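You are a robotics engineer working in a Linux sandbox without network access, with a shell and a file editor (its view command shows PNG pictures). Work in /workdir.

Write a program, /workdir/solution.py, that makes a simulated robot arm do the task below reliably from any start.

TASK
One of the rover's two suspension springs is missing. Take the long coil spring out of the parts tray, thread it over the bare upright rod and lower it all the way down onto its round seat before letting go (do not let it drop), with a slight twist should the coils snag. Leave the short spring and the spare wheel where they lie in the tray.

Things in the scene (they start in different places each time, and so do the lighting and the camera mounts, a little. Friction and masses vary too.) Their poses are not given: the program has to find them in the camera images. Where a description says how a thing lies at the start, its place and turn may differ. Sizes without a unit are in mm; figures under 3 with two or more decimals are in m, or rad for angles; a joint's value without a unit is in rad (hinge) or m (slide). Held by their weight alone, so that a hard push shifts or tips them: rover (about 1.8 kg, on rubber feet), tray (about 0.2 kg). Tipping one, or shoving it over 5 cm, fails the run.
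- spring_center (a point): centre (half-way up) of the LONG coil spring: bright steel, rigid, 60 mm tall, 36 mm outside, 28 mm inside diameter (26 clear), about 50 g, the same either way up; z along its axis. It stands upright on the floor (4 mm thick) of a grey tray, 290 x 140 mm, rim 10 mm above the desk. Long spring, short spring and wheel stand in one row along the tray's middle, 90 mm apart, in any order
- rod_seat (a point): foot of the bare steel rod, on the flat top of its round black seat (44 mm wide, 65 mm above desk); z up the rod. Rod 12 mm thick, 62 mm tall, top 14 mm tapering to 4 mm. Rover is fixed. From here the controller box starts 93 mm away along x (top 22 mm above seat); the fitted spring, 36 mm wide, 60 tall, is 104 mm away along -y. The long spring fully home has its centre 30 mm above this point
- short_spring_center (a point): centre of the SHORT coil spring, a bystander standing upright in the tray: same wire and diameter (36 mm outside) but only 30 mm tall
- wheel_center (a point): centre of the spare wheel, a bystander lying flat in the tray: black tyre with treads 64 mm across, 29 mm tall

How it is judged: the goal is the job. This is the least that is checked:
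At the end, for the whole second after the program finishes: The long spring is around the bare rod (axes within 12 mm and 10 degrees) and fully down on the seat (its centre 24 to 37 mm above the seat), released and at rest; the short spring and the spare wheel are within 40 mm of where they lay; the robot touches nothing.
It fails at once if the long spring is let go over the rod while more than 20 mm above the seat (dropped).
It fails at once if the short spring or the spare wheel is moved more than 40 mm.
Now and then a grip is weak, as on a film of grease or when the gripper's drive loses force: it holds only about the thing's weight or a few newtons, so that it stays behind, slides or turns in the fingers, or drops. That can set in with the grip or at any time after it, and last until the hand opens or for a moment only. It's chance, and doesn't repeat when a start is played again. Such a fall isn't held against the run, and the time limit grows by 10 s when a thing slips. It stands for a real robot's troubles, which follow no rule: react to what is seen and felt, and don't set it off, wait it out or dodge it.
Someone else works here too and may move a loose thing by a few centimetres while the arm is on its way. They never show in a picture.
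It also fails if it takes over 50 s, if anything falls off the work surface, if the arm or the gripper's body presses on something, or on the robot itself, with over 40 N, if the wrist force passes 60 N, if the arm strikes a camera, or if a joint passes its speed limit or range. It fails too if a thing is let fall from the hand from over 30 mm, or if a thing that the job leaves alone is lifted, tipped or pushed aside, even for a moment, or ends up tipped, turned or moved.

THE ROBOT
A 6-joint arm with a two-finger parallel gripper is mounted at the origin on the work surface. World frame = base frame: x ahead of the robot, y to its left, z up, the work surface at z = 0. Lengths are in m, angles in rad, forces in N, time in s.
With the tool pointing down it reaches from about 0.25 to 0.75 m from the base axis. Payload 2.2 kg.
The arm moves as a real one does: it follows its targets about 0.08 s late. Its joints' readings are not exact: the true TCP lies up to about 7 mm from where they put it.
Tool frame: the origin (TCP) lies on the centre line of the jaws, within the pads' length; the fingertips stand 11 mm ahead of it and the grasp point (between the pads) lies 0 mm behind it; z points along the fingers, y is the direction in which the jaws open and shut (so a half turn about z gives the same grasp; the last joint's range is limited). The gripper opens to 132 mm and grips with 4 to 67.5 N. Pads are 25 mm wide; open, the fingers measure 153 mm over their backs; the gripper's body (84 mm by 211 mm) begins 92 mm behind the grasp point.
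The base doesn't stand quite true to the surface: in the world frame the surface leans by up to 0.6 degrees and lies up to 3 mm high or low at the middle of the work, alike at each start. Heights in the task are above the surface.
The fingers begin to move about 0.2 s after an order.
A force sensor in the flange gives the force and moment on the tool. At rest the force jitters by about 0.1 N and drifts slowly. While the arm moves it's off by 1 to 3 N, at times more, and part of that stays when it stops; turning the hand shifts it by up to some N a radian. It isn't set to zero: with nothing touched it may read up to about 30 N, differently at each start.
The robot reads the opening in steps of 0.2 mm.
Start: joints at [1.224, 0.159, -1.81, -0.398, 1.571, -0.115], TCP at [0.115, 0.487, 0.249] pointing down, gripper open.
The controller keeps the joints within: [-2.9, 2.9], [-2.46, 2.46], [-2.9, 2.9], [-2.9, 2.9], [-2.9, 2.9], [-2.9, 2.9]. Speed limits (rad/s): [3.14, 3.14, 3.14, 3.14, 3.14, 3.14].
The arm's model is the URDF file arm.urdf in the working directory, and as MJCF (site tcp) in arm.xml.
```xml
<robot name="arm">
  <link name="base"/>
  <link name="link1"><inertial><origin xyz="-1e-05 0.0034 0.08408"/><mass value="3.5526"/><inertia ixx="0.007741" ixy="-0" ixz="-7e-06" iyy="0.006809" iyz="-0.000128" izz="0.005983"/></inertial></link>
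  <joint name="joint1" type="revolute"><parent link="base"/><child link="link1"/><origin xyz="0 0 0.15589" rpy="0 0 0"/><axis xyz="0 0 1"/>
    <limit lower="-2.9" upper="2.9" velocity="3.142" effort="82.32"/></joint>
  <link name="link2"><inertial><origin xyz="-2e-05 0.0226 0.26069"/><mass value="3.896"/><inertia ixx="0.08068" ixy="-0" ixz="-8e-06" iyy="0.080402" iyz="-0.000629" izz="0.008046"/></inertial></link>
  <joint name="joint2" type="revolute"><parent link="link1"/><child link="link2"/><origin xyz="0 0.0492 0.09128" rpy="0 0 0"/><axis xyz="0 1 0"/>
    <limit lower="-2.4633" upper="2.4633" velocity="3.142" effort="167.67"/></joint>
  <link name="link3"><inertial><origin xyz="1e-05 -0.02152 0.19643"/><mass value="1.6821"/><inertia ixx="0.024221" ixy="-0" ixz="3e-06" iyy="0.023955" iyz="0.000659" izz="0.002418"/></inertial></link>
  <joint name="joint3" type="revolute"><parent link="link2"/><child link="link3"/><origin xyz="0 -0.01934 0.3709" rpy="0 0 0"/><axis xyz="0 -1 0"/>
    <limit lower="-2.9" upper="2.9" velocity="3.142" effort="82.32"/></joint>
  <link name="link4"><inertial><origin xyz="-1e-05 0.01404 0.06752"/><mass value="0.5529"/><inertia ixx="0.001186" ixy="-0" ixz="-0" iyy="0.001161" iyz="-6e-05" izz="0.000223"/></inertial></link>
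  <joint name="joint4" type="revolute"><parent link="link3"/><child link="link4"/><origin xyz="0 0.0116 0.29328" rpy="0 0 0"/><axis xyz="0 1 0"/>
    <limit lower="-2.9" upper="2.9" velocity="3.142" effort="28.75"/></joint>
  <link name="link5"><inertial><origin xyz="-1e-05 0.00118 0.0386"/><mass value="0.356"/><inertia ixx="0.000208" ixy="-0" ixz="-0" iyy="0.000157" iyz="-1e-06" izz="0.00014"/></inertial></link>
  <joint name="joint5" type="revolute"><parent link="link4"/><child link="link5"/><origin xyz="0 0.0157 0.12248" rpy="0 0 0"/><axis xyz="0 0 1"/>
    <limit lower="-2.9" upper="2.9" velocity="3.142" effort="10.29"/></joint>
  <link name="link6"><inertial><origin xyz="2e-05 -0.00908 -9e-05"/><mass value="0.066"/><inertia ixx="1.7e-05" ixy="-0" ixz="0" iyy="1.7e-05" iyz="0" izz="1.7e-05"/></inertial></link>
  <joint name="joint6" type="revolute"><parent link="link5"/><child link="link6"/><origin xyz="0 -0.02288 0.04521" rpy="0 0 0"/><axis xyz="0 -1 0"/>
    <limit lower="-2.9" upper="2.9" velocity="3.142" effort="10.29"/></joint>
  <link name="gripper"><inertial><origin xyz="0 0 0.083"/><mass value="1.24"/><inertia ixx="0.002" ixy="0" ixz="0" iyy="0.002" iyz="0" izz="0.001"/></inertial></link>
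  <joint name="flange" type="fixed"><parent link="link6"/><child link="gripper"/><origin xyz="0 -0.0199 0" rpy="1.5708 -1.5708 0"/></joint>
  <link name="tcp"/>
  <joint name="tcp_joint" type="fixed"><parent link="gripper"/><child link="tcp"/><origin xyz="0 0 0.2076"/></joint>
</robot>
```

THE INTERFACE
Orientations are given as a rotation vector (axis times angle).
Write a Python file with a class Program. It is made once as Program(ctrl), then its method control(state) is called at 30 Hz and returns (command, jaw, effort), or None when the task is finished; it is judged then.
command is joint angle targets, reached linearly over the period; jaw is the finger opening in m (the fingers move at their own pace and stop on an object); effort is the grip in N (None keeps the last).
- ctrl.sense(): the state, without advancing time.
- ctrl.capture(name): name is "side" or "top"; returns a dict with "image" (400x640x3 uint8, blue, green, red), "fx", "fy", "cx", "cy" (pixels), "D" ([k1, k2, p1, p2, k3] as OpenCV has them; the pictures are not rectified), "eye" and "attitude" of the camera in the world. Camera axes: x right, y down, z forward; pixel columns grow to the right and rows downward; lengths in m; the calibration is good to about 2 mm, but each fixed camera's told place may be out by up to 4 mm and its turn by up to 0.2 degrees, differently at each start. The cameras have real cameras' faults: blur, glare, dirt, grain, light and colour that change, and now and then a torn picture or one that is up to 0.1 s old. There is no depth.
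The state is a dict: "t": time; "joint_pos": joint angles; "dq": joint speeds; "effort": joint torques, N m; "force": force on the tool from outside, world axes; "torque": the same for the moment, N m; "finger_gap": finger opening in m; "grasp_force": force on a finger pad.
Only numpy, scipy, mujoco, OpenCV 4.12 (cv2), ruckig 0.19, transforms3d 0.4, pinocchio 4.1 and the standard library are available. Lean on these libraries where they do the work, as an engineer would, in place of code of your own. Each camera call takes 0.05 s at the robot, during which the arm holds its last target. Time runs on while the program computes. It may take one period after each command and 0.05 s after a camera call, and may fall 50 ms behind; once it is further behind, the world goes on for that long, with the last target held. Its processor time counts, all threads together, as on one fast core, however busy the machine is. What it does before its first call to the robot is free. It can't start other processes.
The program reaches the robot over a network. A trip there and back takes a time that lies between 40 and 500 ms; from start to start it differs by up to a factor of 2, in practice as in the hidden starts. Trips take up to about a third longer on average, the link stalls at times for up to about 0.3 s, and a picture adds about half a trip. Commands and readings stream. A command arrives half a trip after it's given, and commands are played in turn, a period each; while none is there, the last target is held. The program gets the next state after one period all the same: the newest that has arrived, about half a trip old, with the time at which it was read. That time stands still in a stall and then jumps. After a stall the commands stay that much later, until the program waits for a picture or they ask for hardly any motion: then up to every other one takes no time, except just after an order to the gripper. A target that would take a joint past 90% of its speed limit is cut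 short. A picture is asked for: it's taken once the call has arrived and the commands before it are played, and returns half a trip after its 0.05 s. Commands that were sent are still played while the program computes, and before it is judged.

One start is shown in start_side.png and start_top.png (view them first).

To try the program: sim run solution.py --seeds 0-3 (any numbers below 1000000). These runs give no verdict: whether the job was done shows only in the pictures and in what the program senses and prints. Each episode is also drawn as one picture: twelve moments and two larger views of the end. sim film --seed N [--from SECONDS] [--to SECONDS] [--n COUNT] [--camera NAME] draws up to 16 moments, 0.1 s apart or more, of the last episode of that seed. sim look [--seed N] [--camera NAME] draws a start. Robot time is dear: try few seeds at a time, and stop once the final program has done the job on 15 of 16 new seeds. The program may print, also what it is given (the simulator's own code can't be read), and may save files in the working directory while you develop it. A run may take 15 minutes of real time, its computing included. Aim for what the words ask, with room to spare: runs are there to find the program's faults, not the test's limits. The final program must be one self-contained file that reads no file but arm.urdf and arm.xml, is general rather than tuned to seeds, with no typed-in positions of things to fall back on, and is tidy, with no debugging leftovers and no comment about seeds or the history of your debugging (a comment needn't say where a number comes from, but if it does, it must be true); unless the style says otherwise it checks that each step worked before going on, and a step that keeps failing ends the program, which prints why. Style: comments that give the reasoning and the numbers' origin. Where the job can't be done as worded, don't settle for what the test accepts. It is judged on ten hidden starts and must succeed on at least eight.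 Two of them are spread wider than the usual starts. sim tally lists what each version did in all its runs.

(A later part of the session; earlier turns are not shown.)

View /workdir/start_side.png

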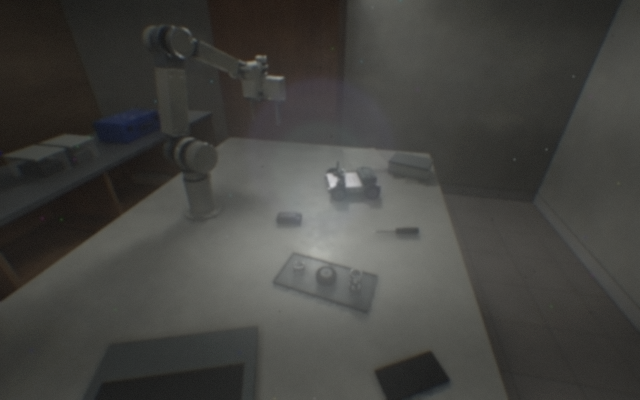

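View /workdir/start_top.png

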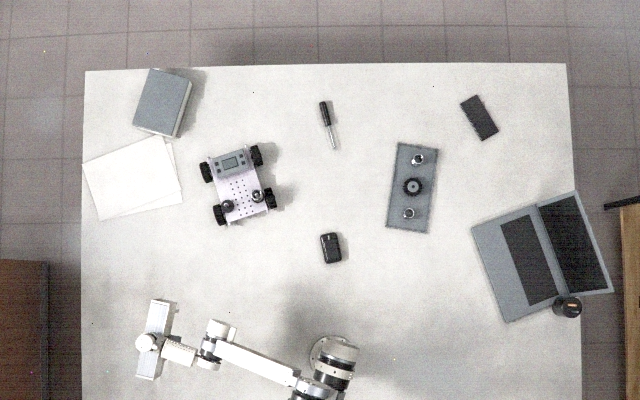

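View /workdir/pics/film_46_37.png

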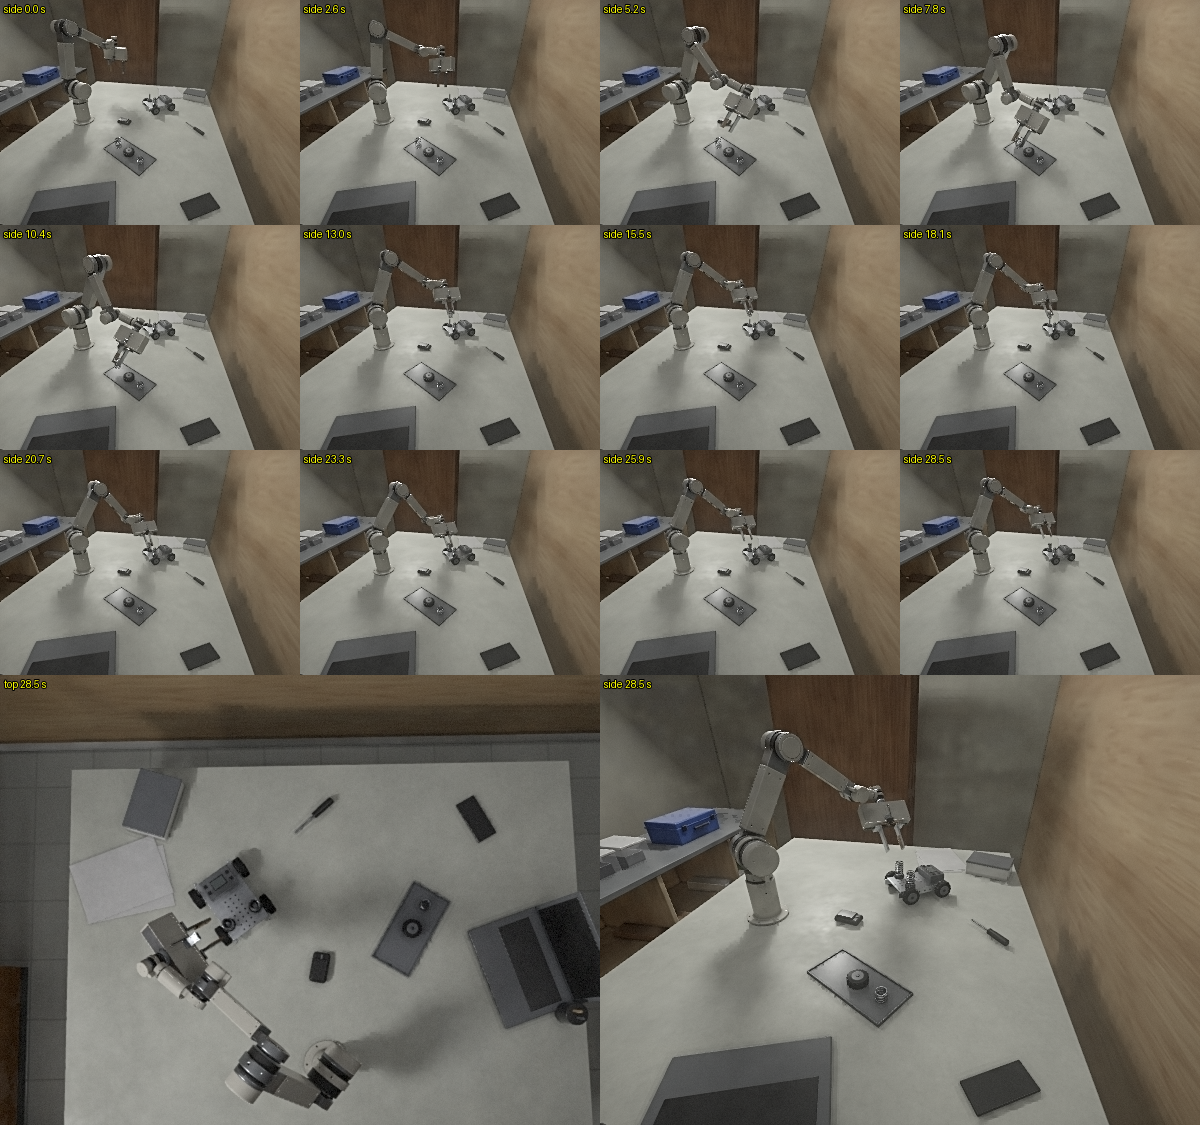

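```bash
cd /workdir && md5sum solution.py && sim run solution.py --seeds 200-205
```

```text
81abaf1021ab7ba072f69432d78aa7ee  solution.py
seed 200: ran (29.24 s, 1.2 s of it while the program computed)
  peaks (forces smoothed over 0.04 s; joint_speed as a share of its limit): {'wrist_N': 10.25, 'joint_speed': 0.48}
  printed:
     27.8 s  the long spring is on its seat
seed 201: ran (27.43 s, 1.1 s of it while the program computed)
  peaks (forces smoothed over 0.04 s; joint_speed as a share of its limit): {'wrist_N': 11.54, 'joint_speed': 0.47}
  printed:
     25.9 s  the long spring is on its seat
seed 202: ran (28.64 s, 1.35 s of it while the program computed)
  peaks (forces smoothed over 0.04 s; joint_speed as a share of its limit): {'wrist_N': 10.09, 'joint_speed': 0.48}
  printed:
     27.2 s  the long spring is on its seat
seed 203: ran (31.07 s, 1.45 s of it while the program computed)
  peaks (forces smoothed over 0.04 s; joint_speed as a share of its limit): {'wrist_N': 22.77, 'joint_speed': 0.48}; upsets: ['rover was moved 23 mm at 15.4 s']
  printed:
     29.6 s  the long spring is on its seat
seed 204: ran (29.2 s, 1.12 s of it while the program computed)
  peaks (forces smoothed over 0.04 s; joint_speed as a share of its limit): {'wrist_N': 10.98, 'joint_speed': 0.47}
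  printed:
     27.7 s  the long spring is on its seat
seed 205: ran (27.74 s, 1.24 s of it while the program computed)
  peaks (forces smoothed over 0.04 s; joint_speed as a share of its limit): {'wrist_N': 9.82, 'joint_speed': 0.47}; upsets: ['rover was moved 21 mm at 12.3 s']
  printed:
     26.3 s  the long spring is on its seat
seed 200 drawn, picture: /workdir/pics/film_52_200.png
seed 201 drawn, picture: /workdir/pics/film_52_201.png
seed 202 drawn, picture: /workdir/pics/film_52_202.png
seed 203 drawn, picture: /workdir/pics/film_52_203.png
seed 204 drawn, picture: /workdir/pics/film_52_204.png
seed 205 drawn, picture: /workdir/pics/film_52_205.png
6 run
```

```bash
cd /workdir && cat > dev/ends.py <<'E'
import sys,cv2,numpy as np
ims=[]
for f in sys.argv[1:]:
    im=cv2.imread(f)[675:]
    cv2.putText(im,f.split('_')[-1][:-4],(520,30),0,0.9,(0,0,255),2); ims.append(im)
cv2.imwrite('dev/ends.png',np.vstack(ims))
E
python dev/ends.py pics/film_52_20[0-2].png && cp dev/ends.png dev/endsA.png && python dev/ends.py pics/film_52_20[3-5].png
```

View /workdir/dev/endsA.png

View /workdir/dev/ends.png

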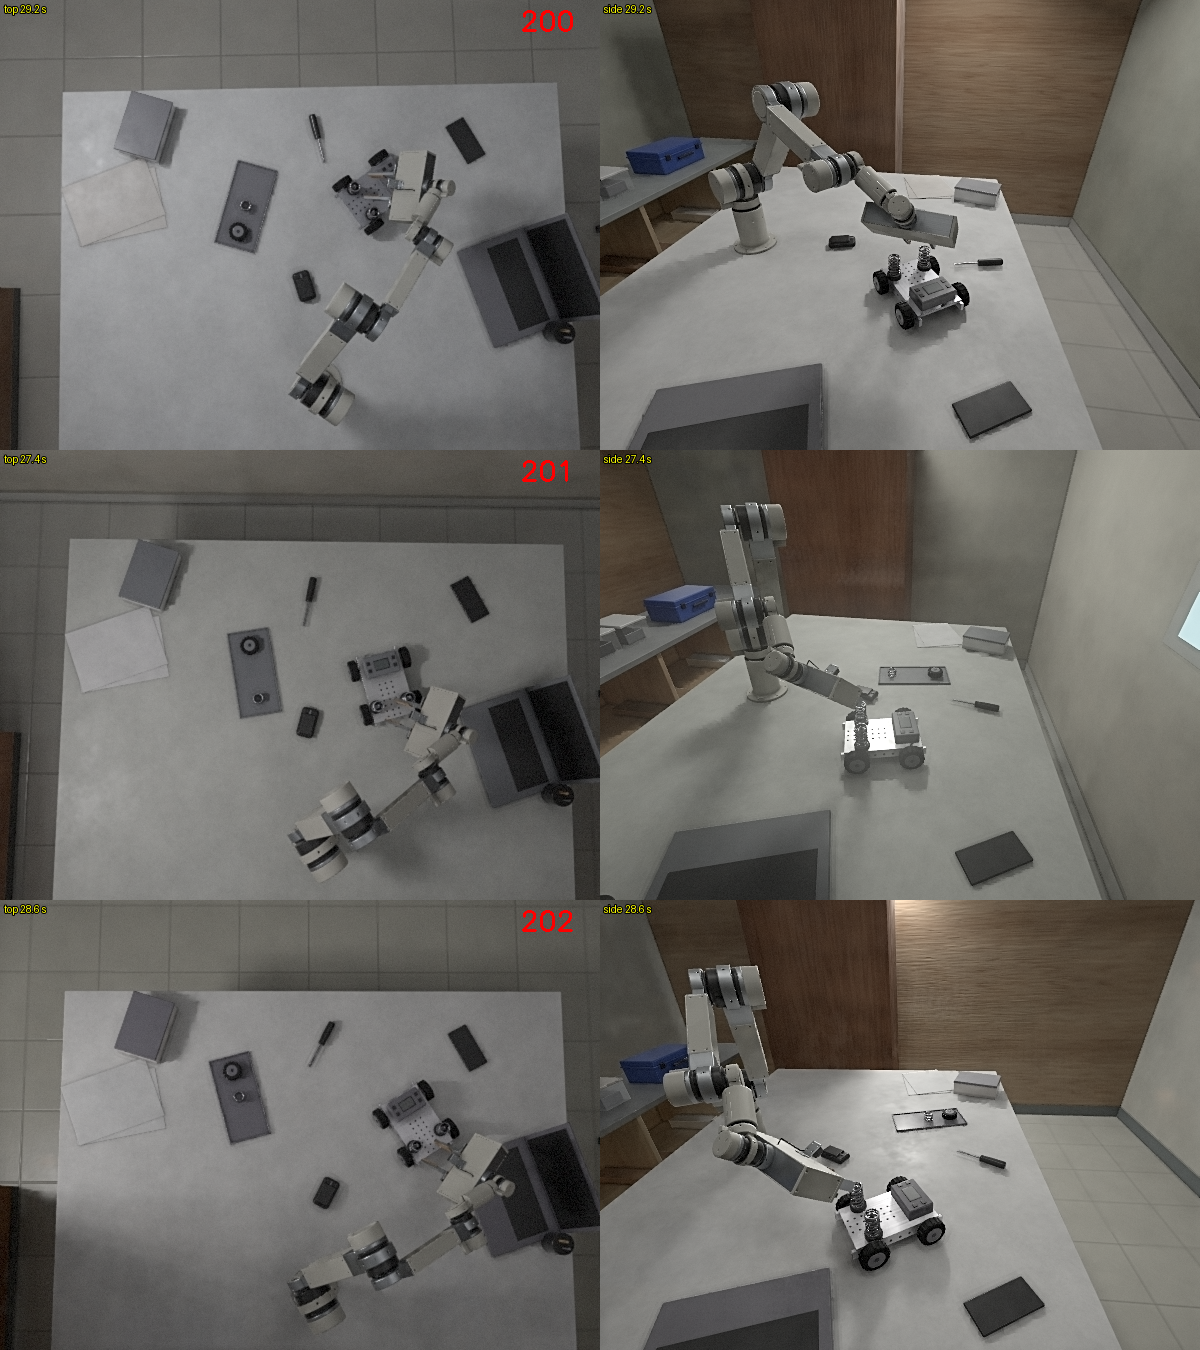

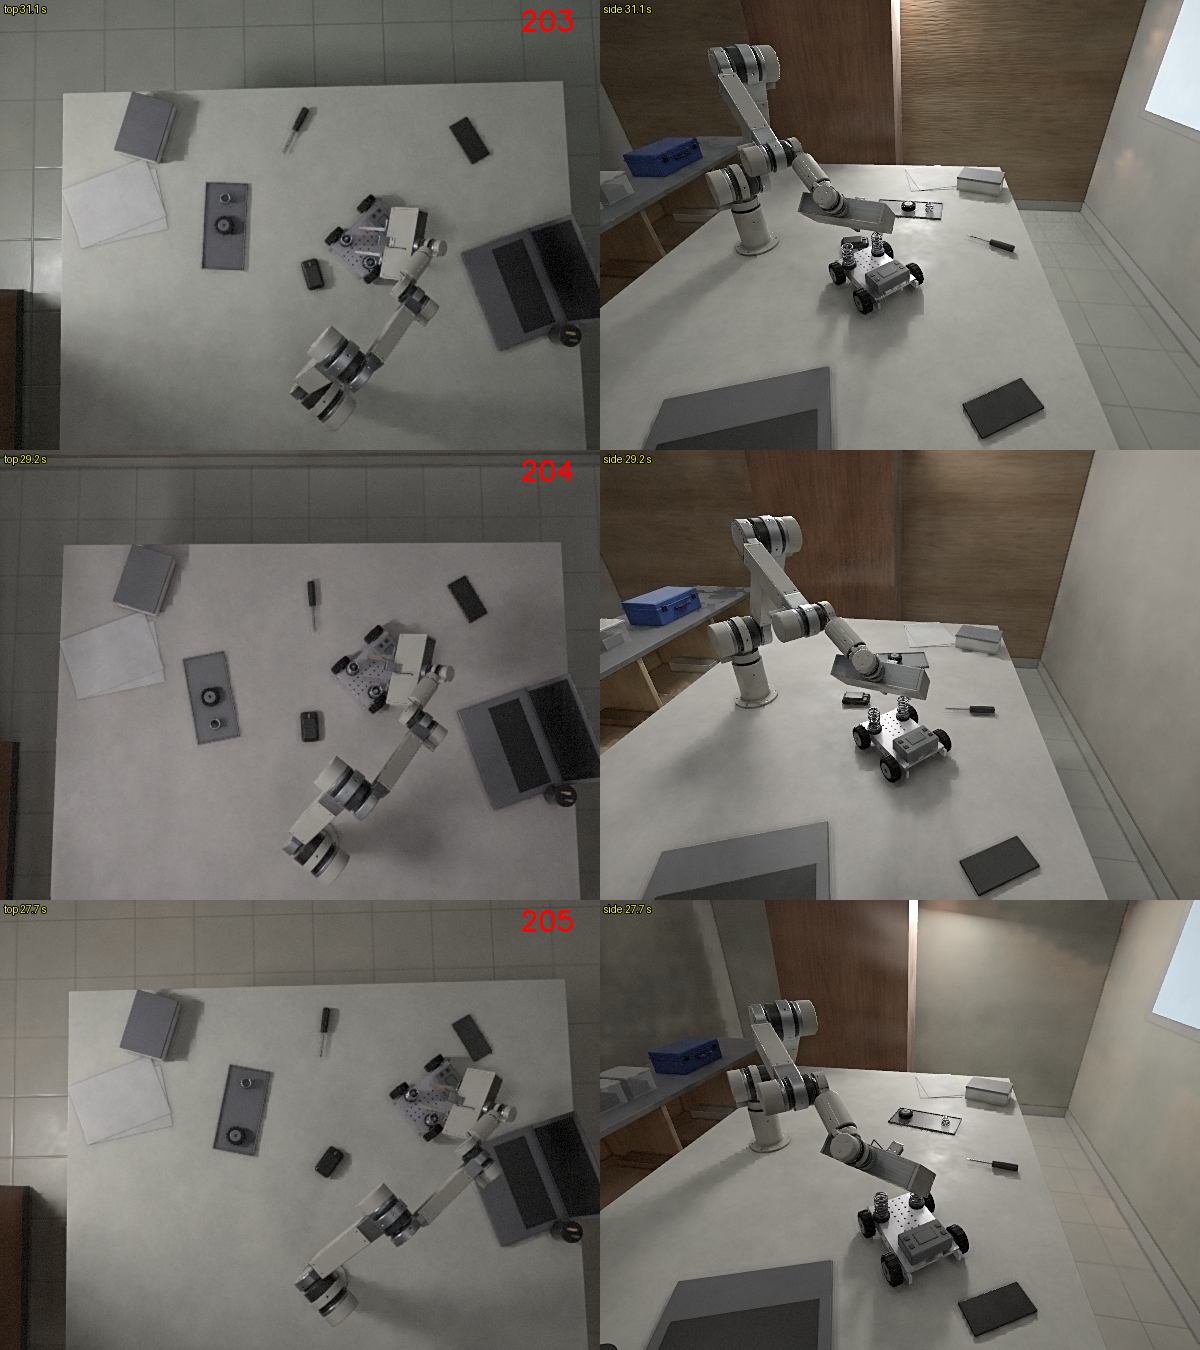

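```bash
cd /workdir && sim film --seed 203 --from 14 --to 27 --n 16 --camera side; sim run solution.py --seeds 206-210
```

```text
picture: /workdir/pics/part_1_203.png
seed 206: ran (31.75 s, 1.35 s of it while the program computed)
  peaks (forces smoothed over 0.04 s; joint_speed as a share of its limit): {'wrist_N': 11.16, 'joint_speed': 0.48}; upsets: ['rover was moved 22 mm at 16.1 s']
  printed:
     30.3 s  the long spring is on its seat
seed 207: ran (29.33 s, 1.22 s of it while the program computed)
  peaks (forces smoothed over 0.04 s; joint_speed as a share of its limit): {'wrist_N': 12.69, 'joint_speed': 0.47}; upsets: ['rover was moved 16 mm at 12.7 s']
  printed:
     27.8 s  the long spring is on its seat
seed 208: ran (26.88 s, 1.18 s of it while the program computed)
  peaks (forces smoothed over 0.04 s; joint_speed as a share of its limit): {'wrist_N': 9.69, 'joint_speed': 0.47}
  printed:
     25.4 s  the long spring is on its seat
seed 209: ran (28.7 s, 1.22 s of it while the program computed)
  peaks (forces smoothed over 0.04 s; joint_speed as a share of its limit): {'wrist_N': 7.43, 'joint_speed': 0.47}
  printed:
     27.2 s  the long spring is on its seat
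seed 210: ran (28.72 s, 1.26 s of it while the program computed)
  peaks (forces smoothed over 0.04 s; joint_speed as a share of its limit): {'wrist_N': 12.01, 'joint_speed': 0.48}; upsets: ['rover was moved 23 mm at 12.9 s']
  printed:
     27.2 s  the long spring is on its seat
seed 206 drawn, picture: /workdir/pics/film_57_206.png
seed 207 drawn, picture: /workdir/pics/film_57_207.png
seed 208 drawn, picture: /workdir/pics/film_57_208.png
seed 209 drawn, picture: /workdir/pics/film_57_209.png
seed 210 drawn, picture: /workdir/pics/film_57_210.png
5 run
```

View /workdir/pics/part_1_203.png

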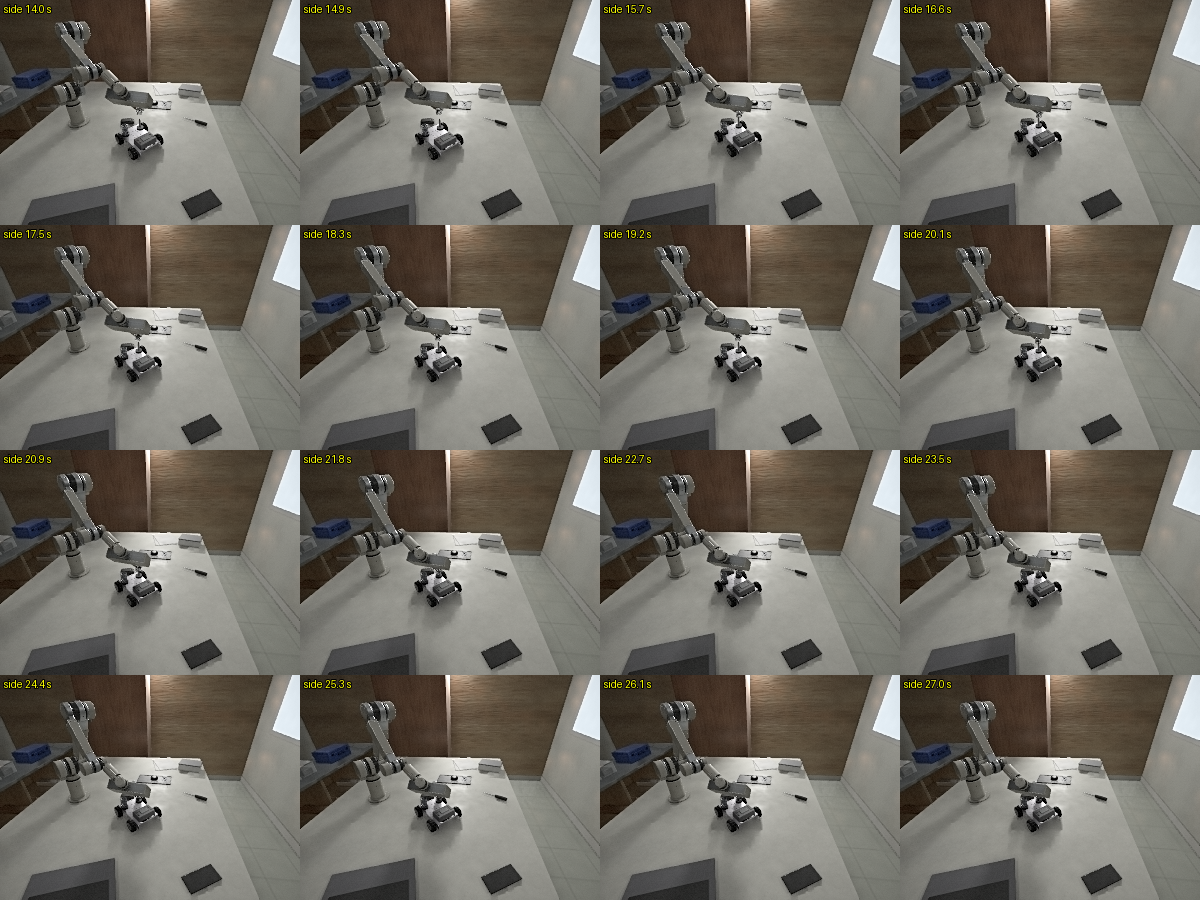

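```bash
cd /workdir && sim run solution.py --seeds 211-215; cat dev/wrap.py; sed -n 1,30p dev/ld.py
```

```text
seed 211: ran (33.3 s, 1.32 s of it while the program computed)
  peaks (forces smoothed over 0.04 s; joint_speed as a share of its limit): {'wrist_N': 15.32, 'joint_speed': 0.46}; upsets: ['rover was moved 22 mm at 16.2 s']
  printed:
     11.8 s  the pads report a weak grip; gripping again
     31.8 s  the long spring is on its seat
seed 212: ran (29.9 s, 1.43 s of it while the program computed)
  peaks (forces smoothed over 0.04 s; joint_speed as a share of its limit): {'wrist_N': 13.65, 'joint_speed': 0.47}
  printed:
     28.4 s  the long spring is on its seat
seed 213: ran (28.37 s, 1.52 s of it while the program computed)
  peaks (forces smoothed over 0.04 s; joint_speed as a share of its limit): {'wrist_N': 7.64, 'joint_speed': 0.48}
  printed:
     26.8 s  the long spring is on its seat
seed 214: ran (28.01 s, 1.2 s of it while the program computed)
  peaks (forces smoothed over 0.04 s; joint_speed as a share of its limit): {'wrist_N': 10.52, 'joint_speed': 0.47}; upsets: ['rover was moved 24 mm at 12.2 s']
  printed:
     26.5 s  the long spring is on its seat
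seed 215: ran (29.73 s, 1.1 s of it while the program computed)
  peaks (forces smoothed over 0.04 s; joint_speed as a share of its limit): {'wrist_N': 16.49, 'joint_speed': 0.46}; upsets: ['rover was moved 25 mm at 12.9 s']
  printed:
     28.3 s  the long spring is on its seat
seed 211 drawn, picture: /workdir/pics/film_62_211.png
seed 212 drawn, picture: /workdir/pics/film_62_212.png
seed 213 drawn, picture: /workdir/pics/film_62_213.png
seed 214 drawn, picture: /workdir/pics/film_62_214.png
seed 215 drawn, picture: /workdir/pics/film_62_215.png
5 run
import sys
src=open('/workdir/solution.py').read()
extra=open(sys.argv[1]).read() if len(sys.argv)>1 else ''
open('/workdir/dev/rec.py','w').write(src+extra+'''

import pickle, os
_P=Program
class _C:
    def __init__(s,c,o): s.c=c; s.o=o; s.pics=[]
    def sense(s): return s.c.sense()
    def capture(s,n):
        d=s.c.capture(n); s.pics.append(dict(d,name=n,st=s.c.sense(),offset=s.o.offset.copy())); return d
class Program(_P):
    def __init__(s,c):
        _P.__init__(s,_C(c,s)); s.log=[]
    def control(s,st):
        r=_P.control(s,st); s.log.append((st,s.q.copy(),s.jaw))
        if r is None or (st['t']>48 and not hasattr(s,'saved')):
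            s.saved=1
            tag='%d'%(abs(hash(tuple(np.round(s.ctrl.pics[0]['eye'],6))))%10**6)
            k=0
            while os.path.exists(f'dev/data/r_{tag}_{k}.pkl'): k+=1
            pickle.dump((s.log,s.ctrl.pics),open(f'dev/data/r_{tag}_{k}.pkl','wb')); print('saved',f'r_{tag}_{k}')
        return r
''')
import sys,os,pickle,glob; sys.path.insert(0,'/workdir'); os.chdir('/workdir')
import numpy as np, cv2, solution as S
from solution import MM,UP
A=S.Arm()
def load(name):
    log,pics=pickle.load(open(f'dev/data/{name}.pkl','rb'))
    out=[];cur=[]
    for d in pics+[None]:
        if cur and (d is None or d['name']!=cur[0]['name'] or len(cur)==3 or d['st']['t']-cur[-1]['st']['t']>0.75):
            p=S.Picture(cur); p.name=cur[0]['name']; p.st=cur[-1]['st']; p.prior=cur[0]['offset']; p.frames=cur; p.tcp,p.R=A.forward(p.st['joint_pos']); p.gap=p.st['finger_gap']; out.append(p); cur=[]
        cur.append(d)
    return log,out
def crop(p,c,plane,half=(0.07,0.06),step=0.0004):
    a=p.patch(p.bgr,c,plane,half,step); return cv2.normalize(a,None,0,255,cv2.NORM_MINMAX).astype(np.uint8)
def sheet(rows,f='/tmp/a.png'):
    n=max(map(len,rows)); cv2.imwrite(f,np.vstack([np.hstack(r+[0*r[0]]*(n-len(r))) for r in rows]))
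```

```bash
cd /workdir && python dev/ends.py pics/film_57_20[6-8].png && cp dev/ends.png dev/endsA.png && python dev/ends.py pics/film_57_209.png pics/film_57_210.png pics/film_62_211.png && cp dev/ends.png dev/endsB.png && python dev/ends.py pics/film_62_21[2-5].png; python dev/wrap.py && sim run dev/rec.py --seeds 203
```

View /workdir/dev/endsA.png

View /workdir/dev/endsB.png

View /workdir/dev/ends.png

```text
seed 203: ran (30.46 s, 1.61 s of it while the program computed)
  peaks (forces smoothed over 0.04 s; joint_speed as a share of its limit): {'wrist_N': 11.94, 'joint_speed': 0.48}; upsets: ['rover was moved 23 mm at 15.5 s']
  printed:
     28.9 s  the long spring is on its seat
    saved r_245932_0
seed 203 drawn, picture: /workdir/pics/film_63_203.png
1 run
```

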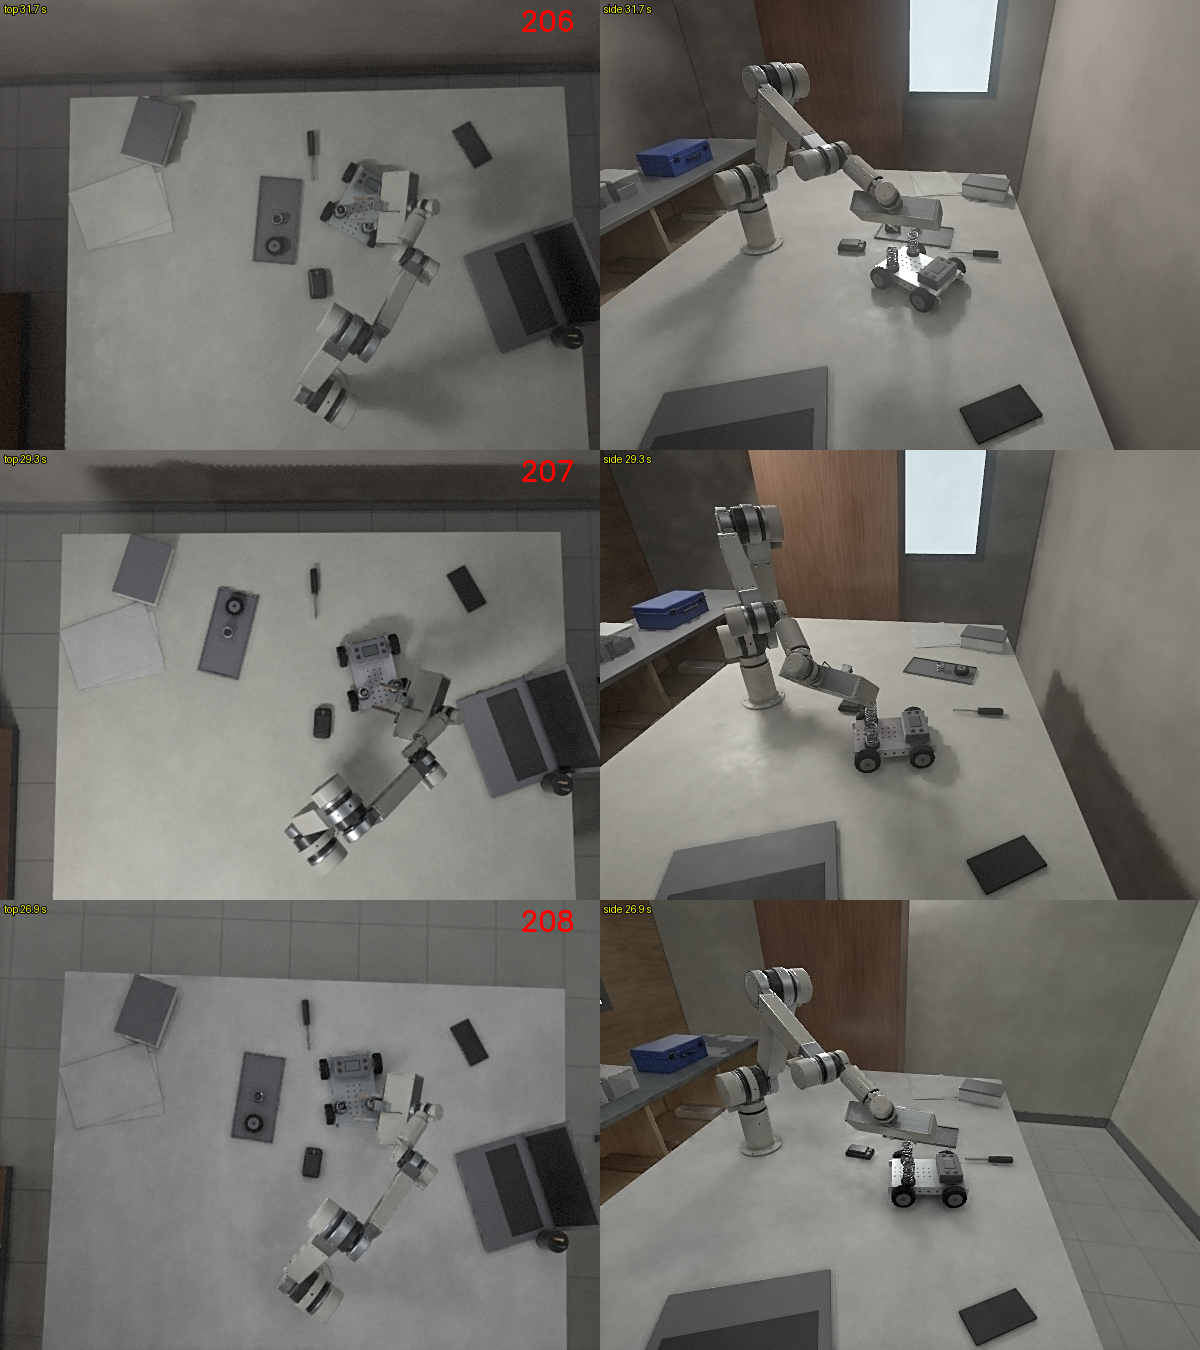

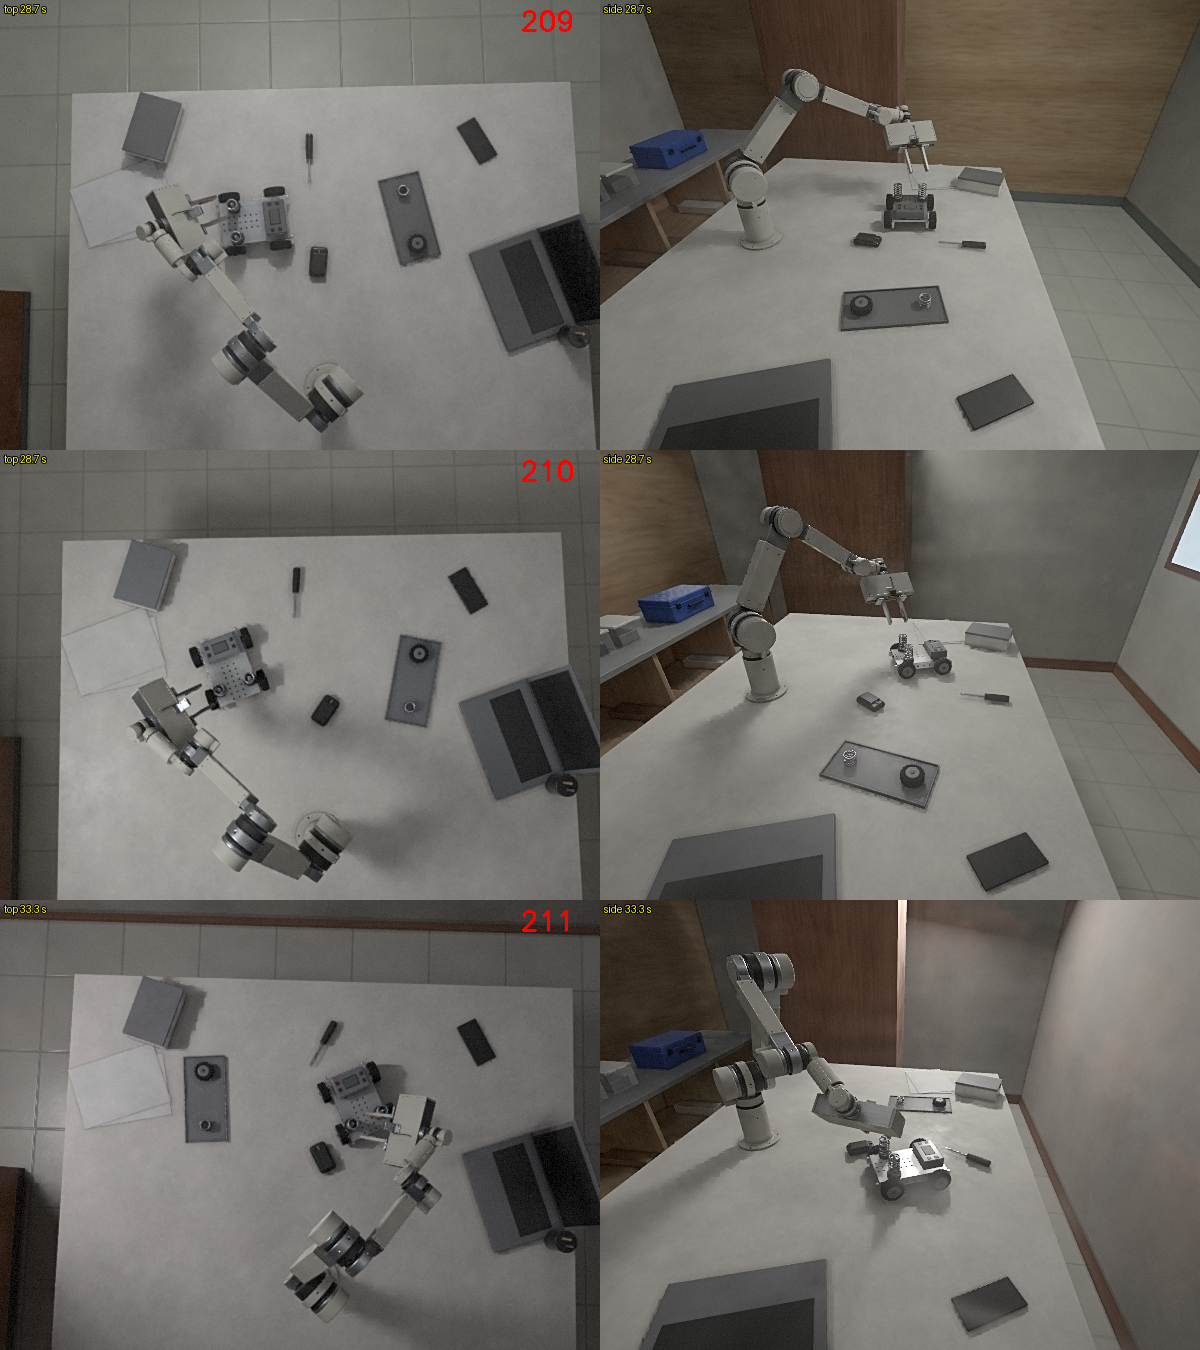

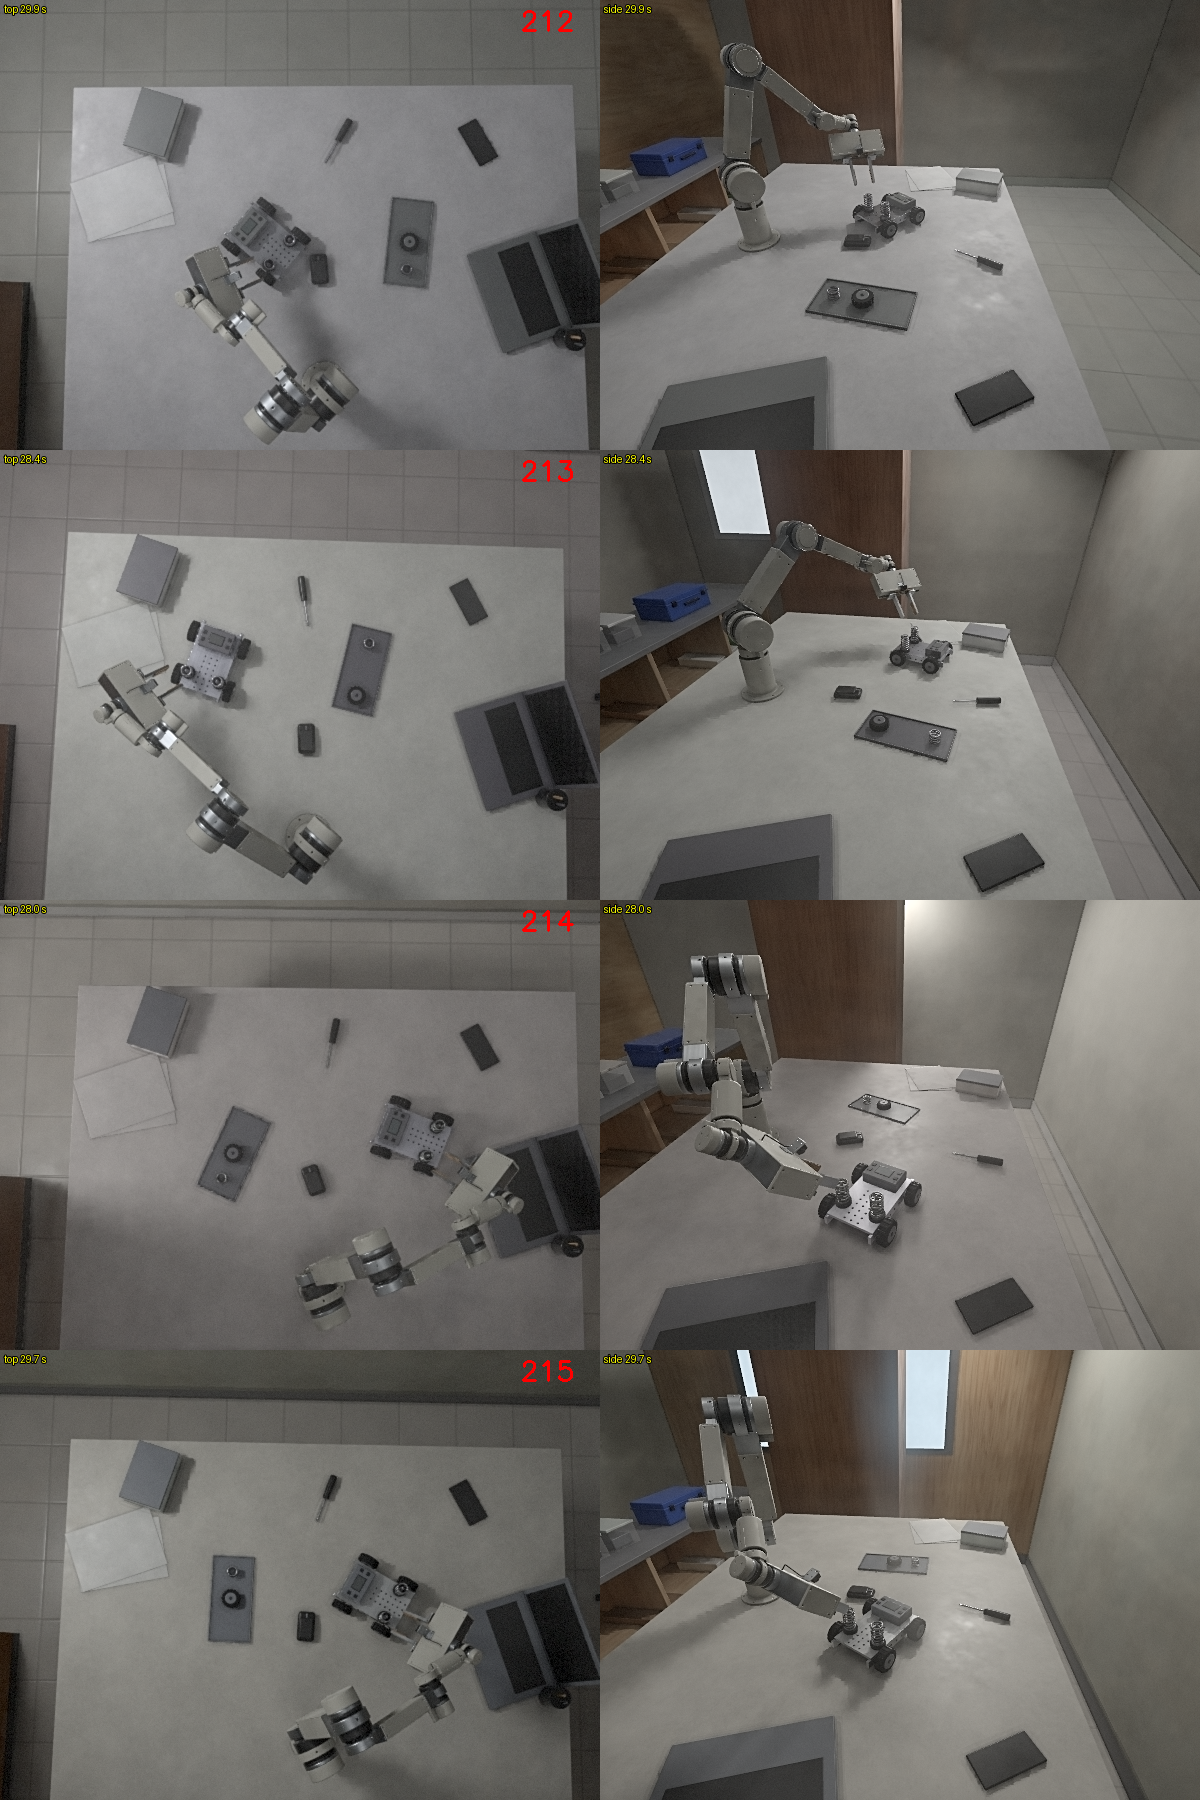

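```bash
cd /workdir && cat > dev/zoom.py <<'E'
import cv2,numpy as np,glob
C={200:(912,272),201:(865,278),202:(868,318),203:(865,255),204:(890,268),205:(895,305),206:(905,255),207:(872,280),208:(910,268),209:(910,197),210:(908,203),211:(890,255),212:(880,210),213:(912,192),214:(860,300),215:(865,278)}
ims=[]
for s,(x,y) in C.items():
    f=[g for g in sorted(glob.glob(f'pics/film_*_{s}.png')) if '_63_' not in g][-1]
    im=cv2.imread(f)[675:][y-42:y+38,x-45:x+45]
    im=cv2.resize(cv2.normalize(im,None,0,255,cv2.NORM_MINMAX),None,fx=5,fy=5,interpolation=cv2.INTER_CUBIC)
    cv2.putText(im,str(s),(5,25),0,0.9,(0,0,255),2); ims.append(im)
cv2.imwrite('dev/ends.png',np.vstack([np.hstack(ims[i:i+4]) for i in range(0,16,4)]))
E
python dev/zoom.py; md5sum solution.py; sim tally
```

View /workdir/dev/ends.png

```text
81abaf1021ab7ba072f69432d78aa7ee  solution.py
versions 1-3: 7 runs
version 4, dev/rec.py: 4 runs, on seeds 0-3; peak wrist force 12 N, highest fall 0 mm, largest shift of a thing to be left alone 0 mm
version 5, dev/rec.py: 4 runs, on seeds 2-5; peak wrist force 13 N, highest fall 0 mm, largest shift of a thing to be left alone 0 mm
version 6, dev/rec.py: 4 runs, on seeds 6-9; peak wrist force 43 N, highest fall 0 mm, largest shift of a thing to be left alone 0 mm
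version 7, dev/rec.py: 4 runs, on seeds 6-9; peak wrist force 23 N, highest fall 31 mm, largest shift of a thing to be left alone 0 mm
version 8, dev/rec.py: 8 runs, on seeds 10-17; peak wrist force 18 N, highest fall 0 mm, largest shift of a thing to be left alone 0 mm
version 9, dev/rec.py: 4 runs, on seeds 10-12,14; peak wrist force 23 N, highest fall 0 mm, largest shift of a thing to be left alone 0 mm
version 10, dev/rec.py: 3 runs, on seeds 10-12; peak wrist force 23 N, highest fall 0 mm, largest shift of a thing to be left alone 0 mm
version 11, dev/rec.py: 2 runs, on seeds 20-21; peak wrist force 22 N, highest fall 9 mm, largest shift of a thing to be left alone 1 mm
version 12, solution.py: 4 runs, on seeds 22,32,37,39; peak wrist force 13 N, highest fall 0 mm, largest shift of a thing to be left alone 0 mm
version 13, dev/rec.py: 1 runs, on seeds 37; peak wrist force 3 N, highest fall 0 mm, largest shift of a thing to be left alone 0 mm
version 14, solution.py as it stands: 17 runs, on seeds 37,200-215; peak wrist force 23 N, highest fall 0 mm, largest shift of a thing to be left alone 0 mm
version 15, dev/rec.py: 1 runs, on seeds 203; peak wrist force 12 N, highest fall 0 mm, largest shift of a thing to be left alone 0 mm
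```

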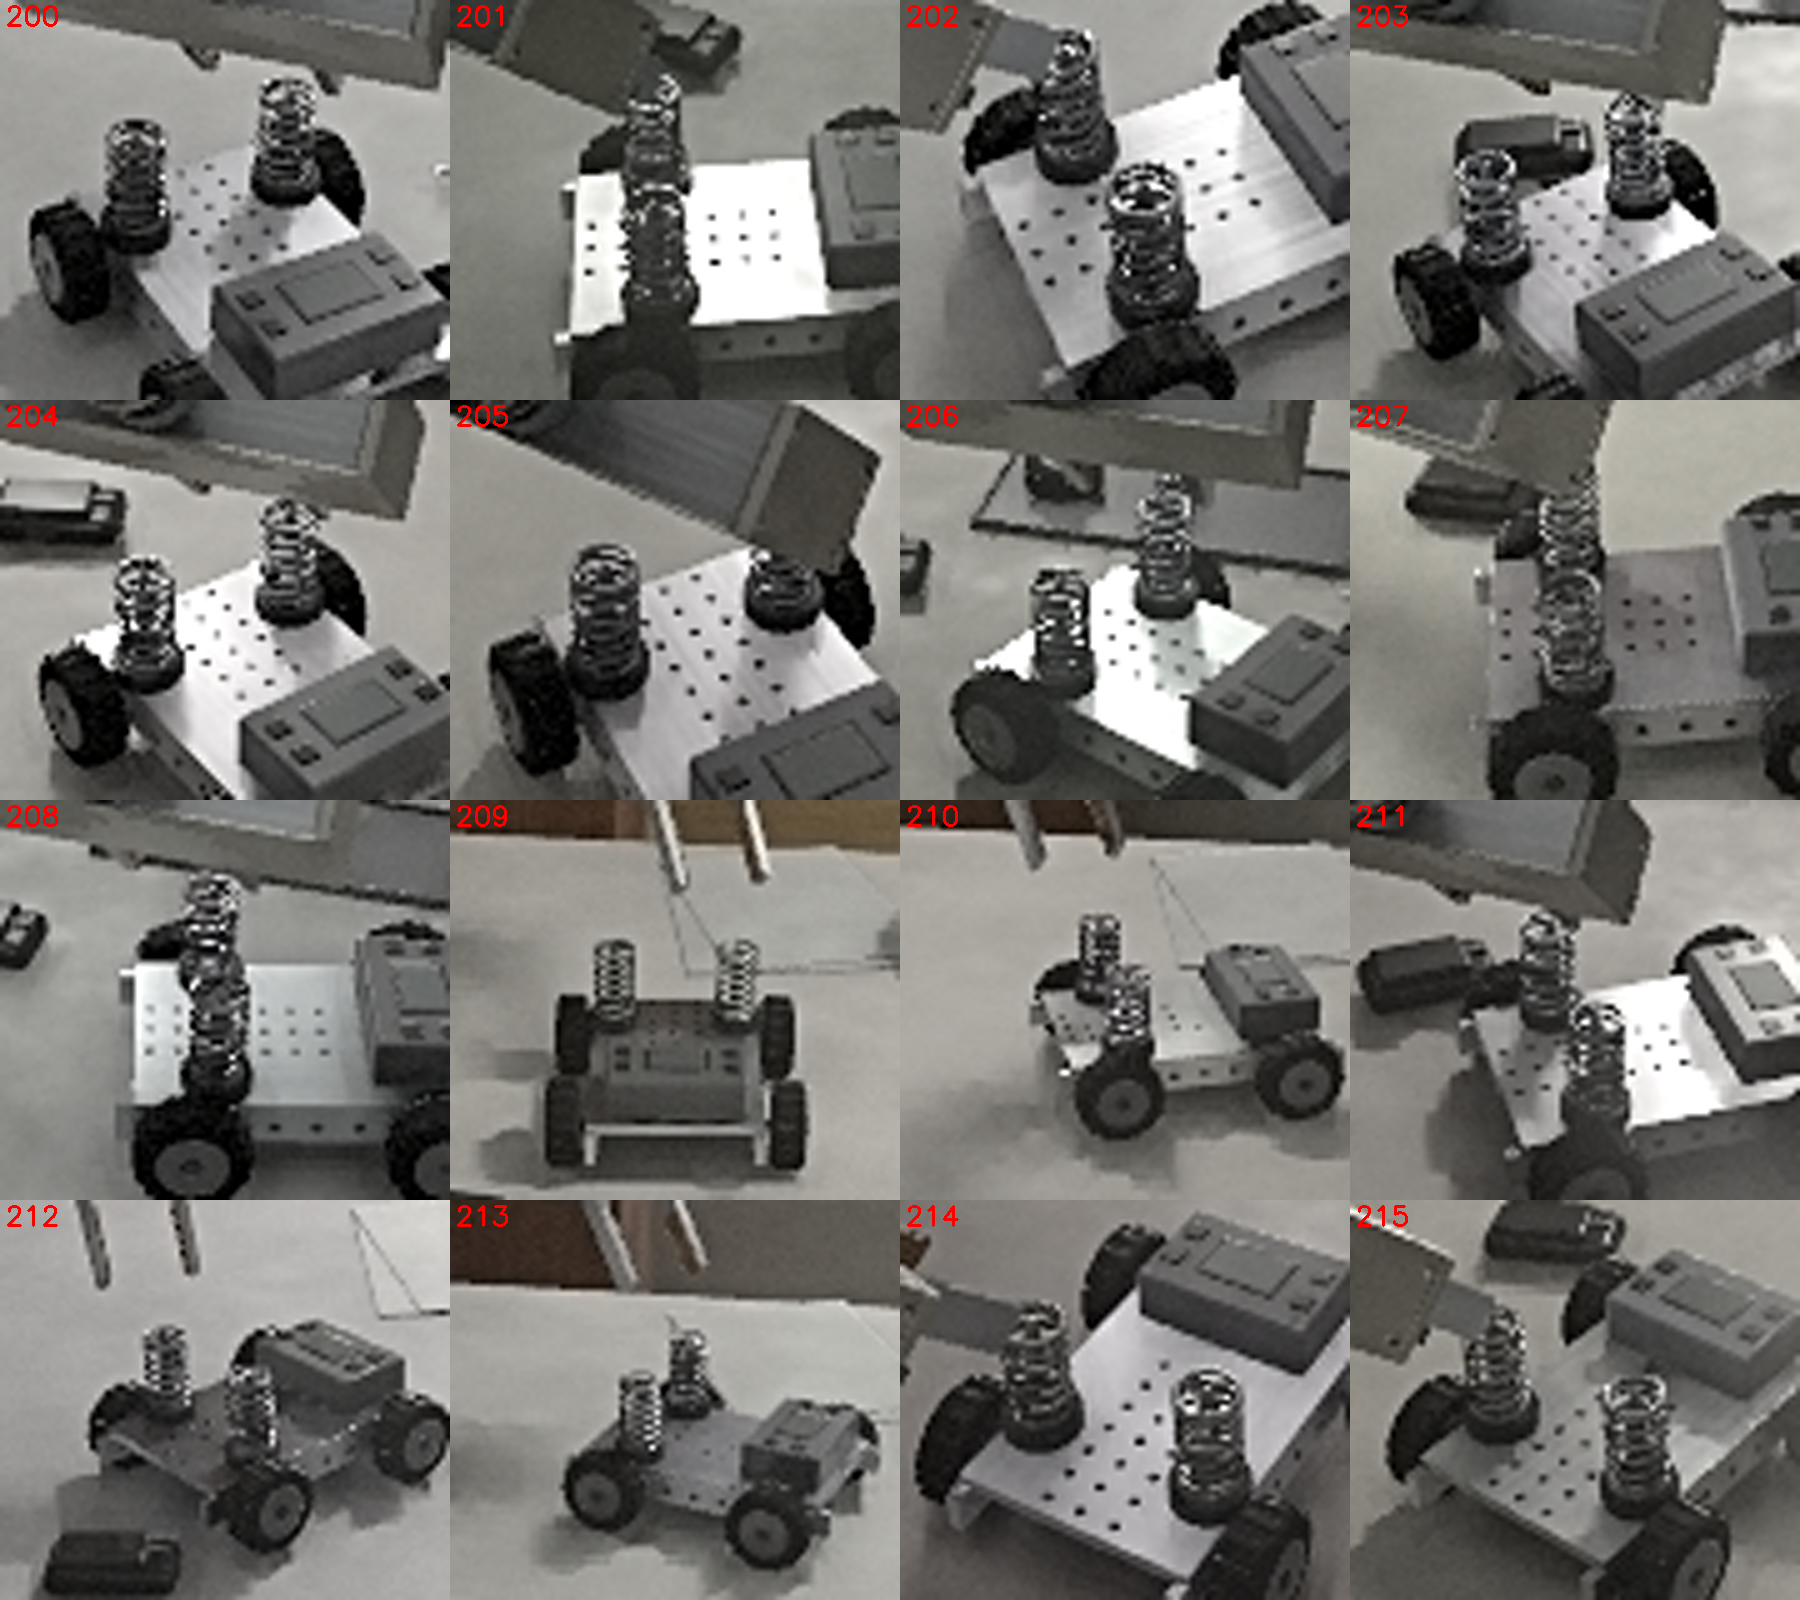

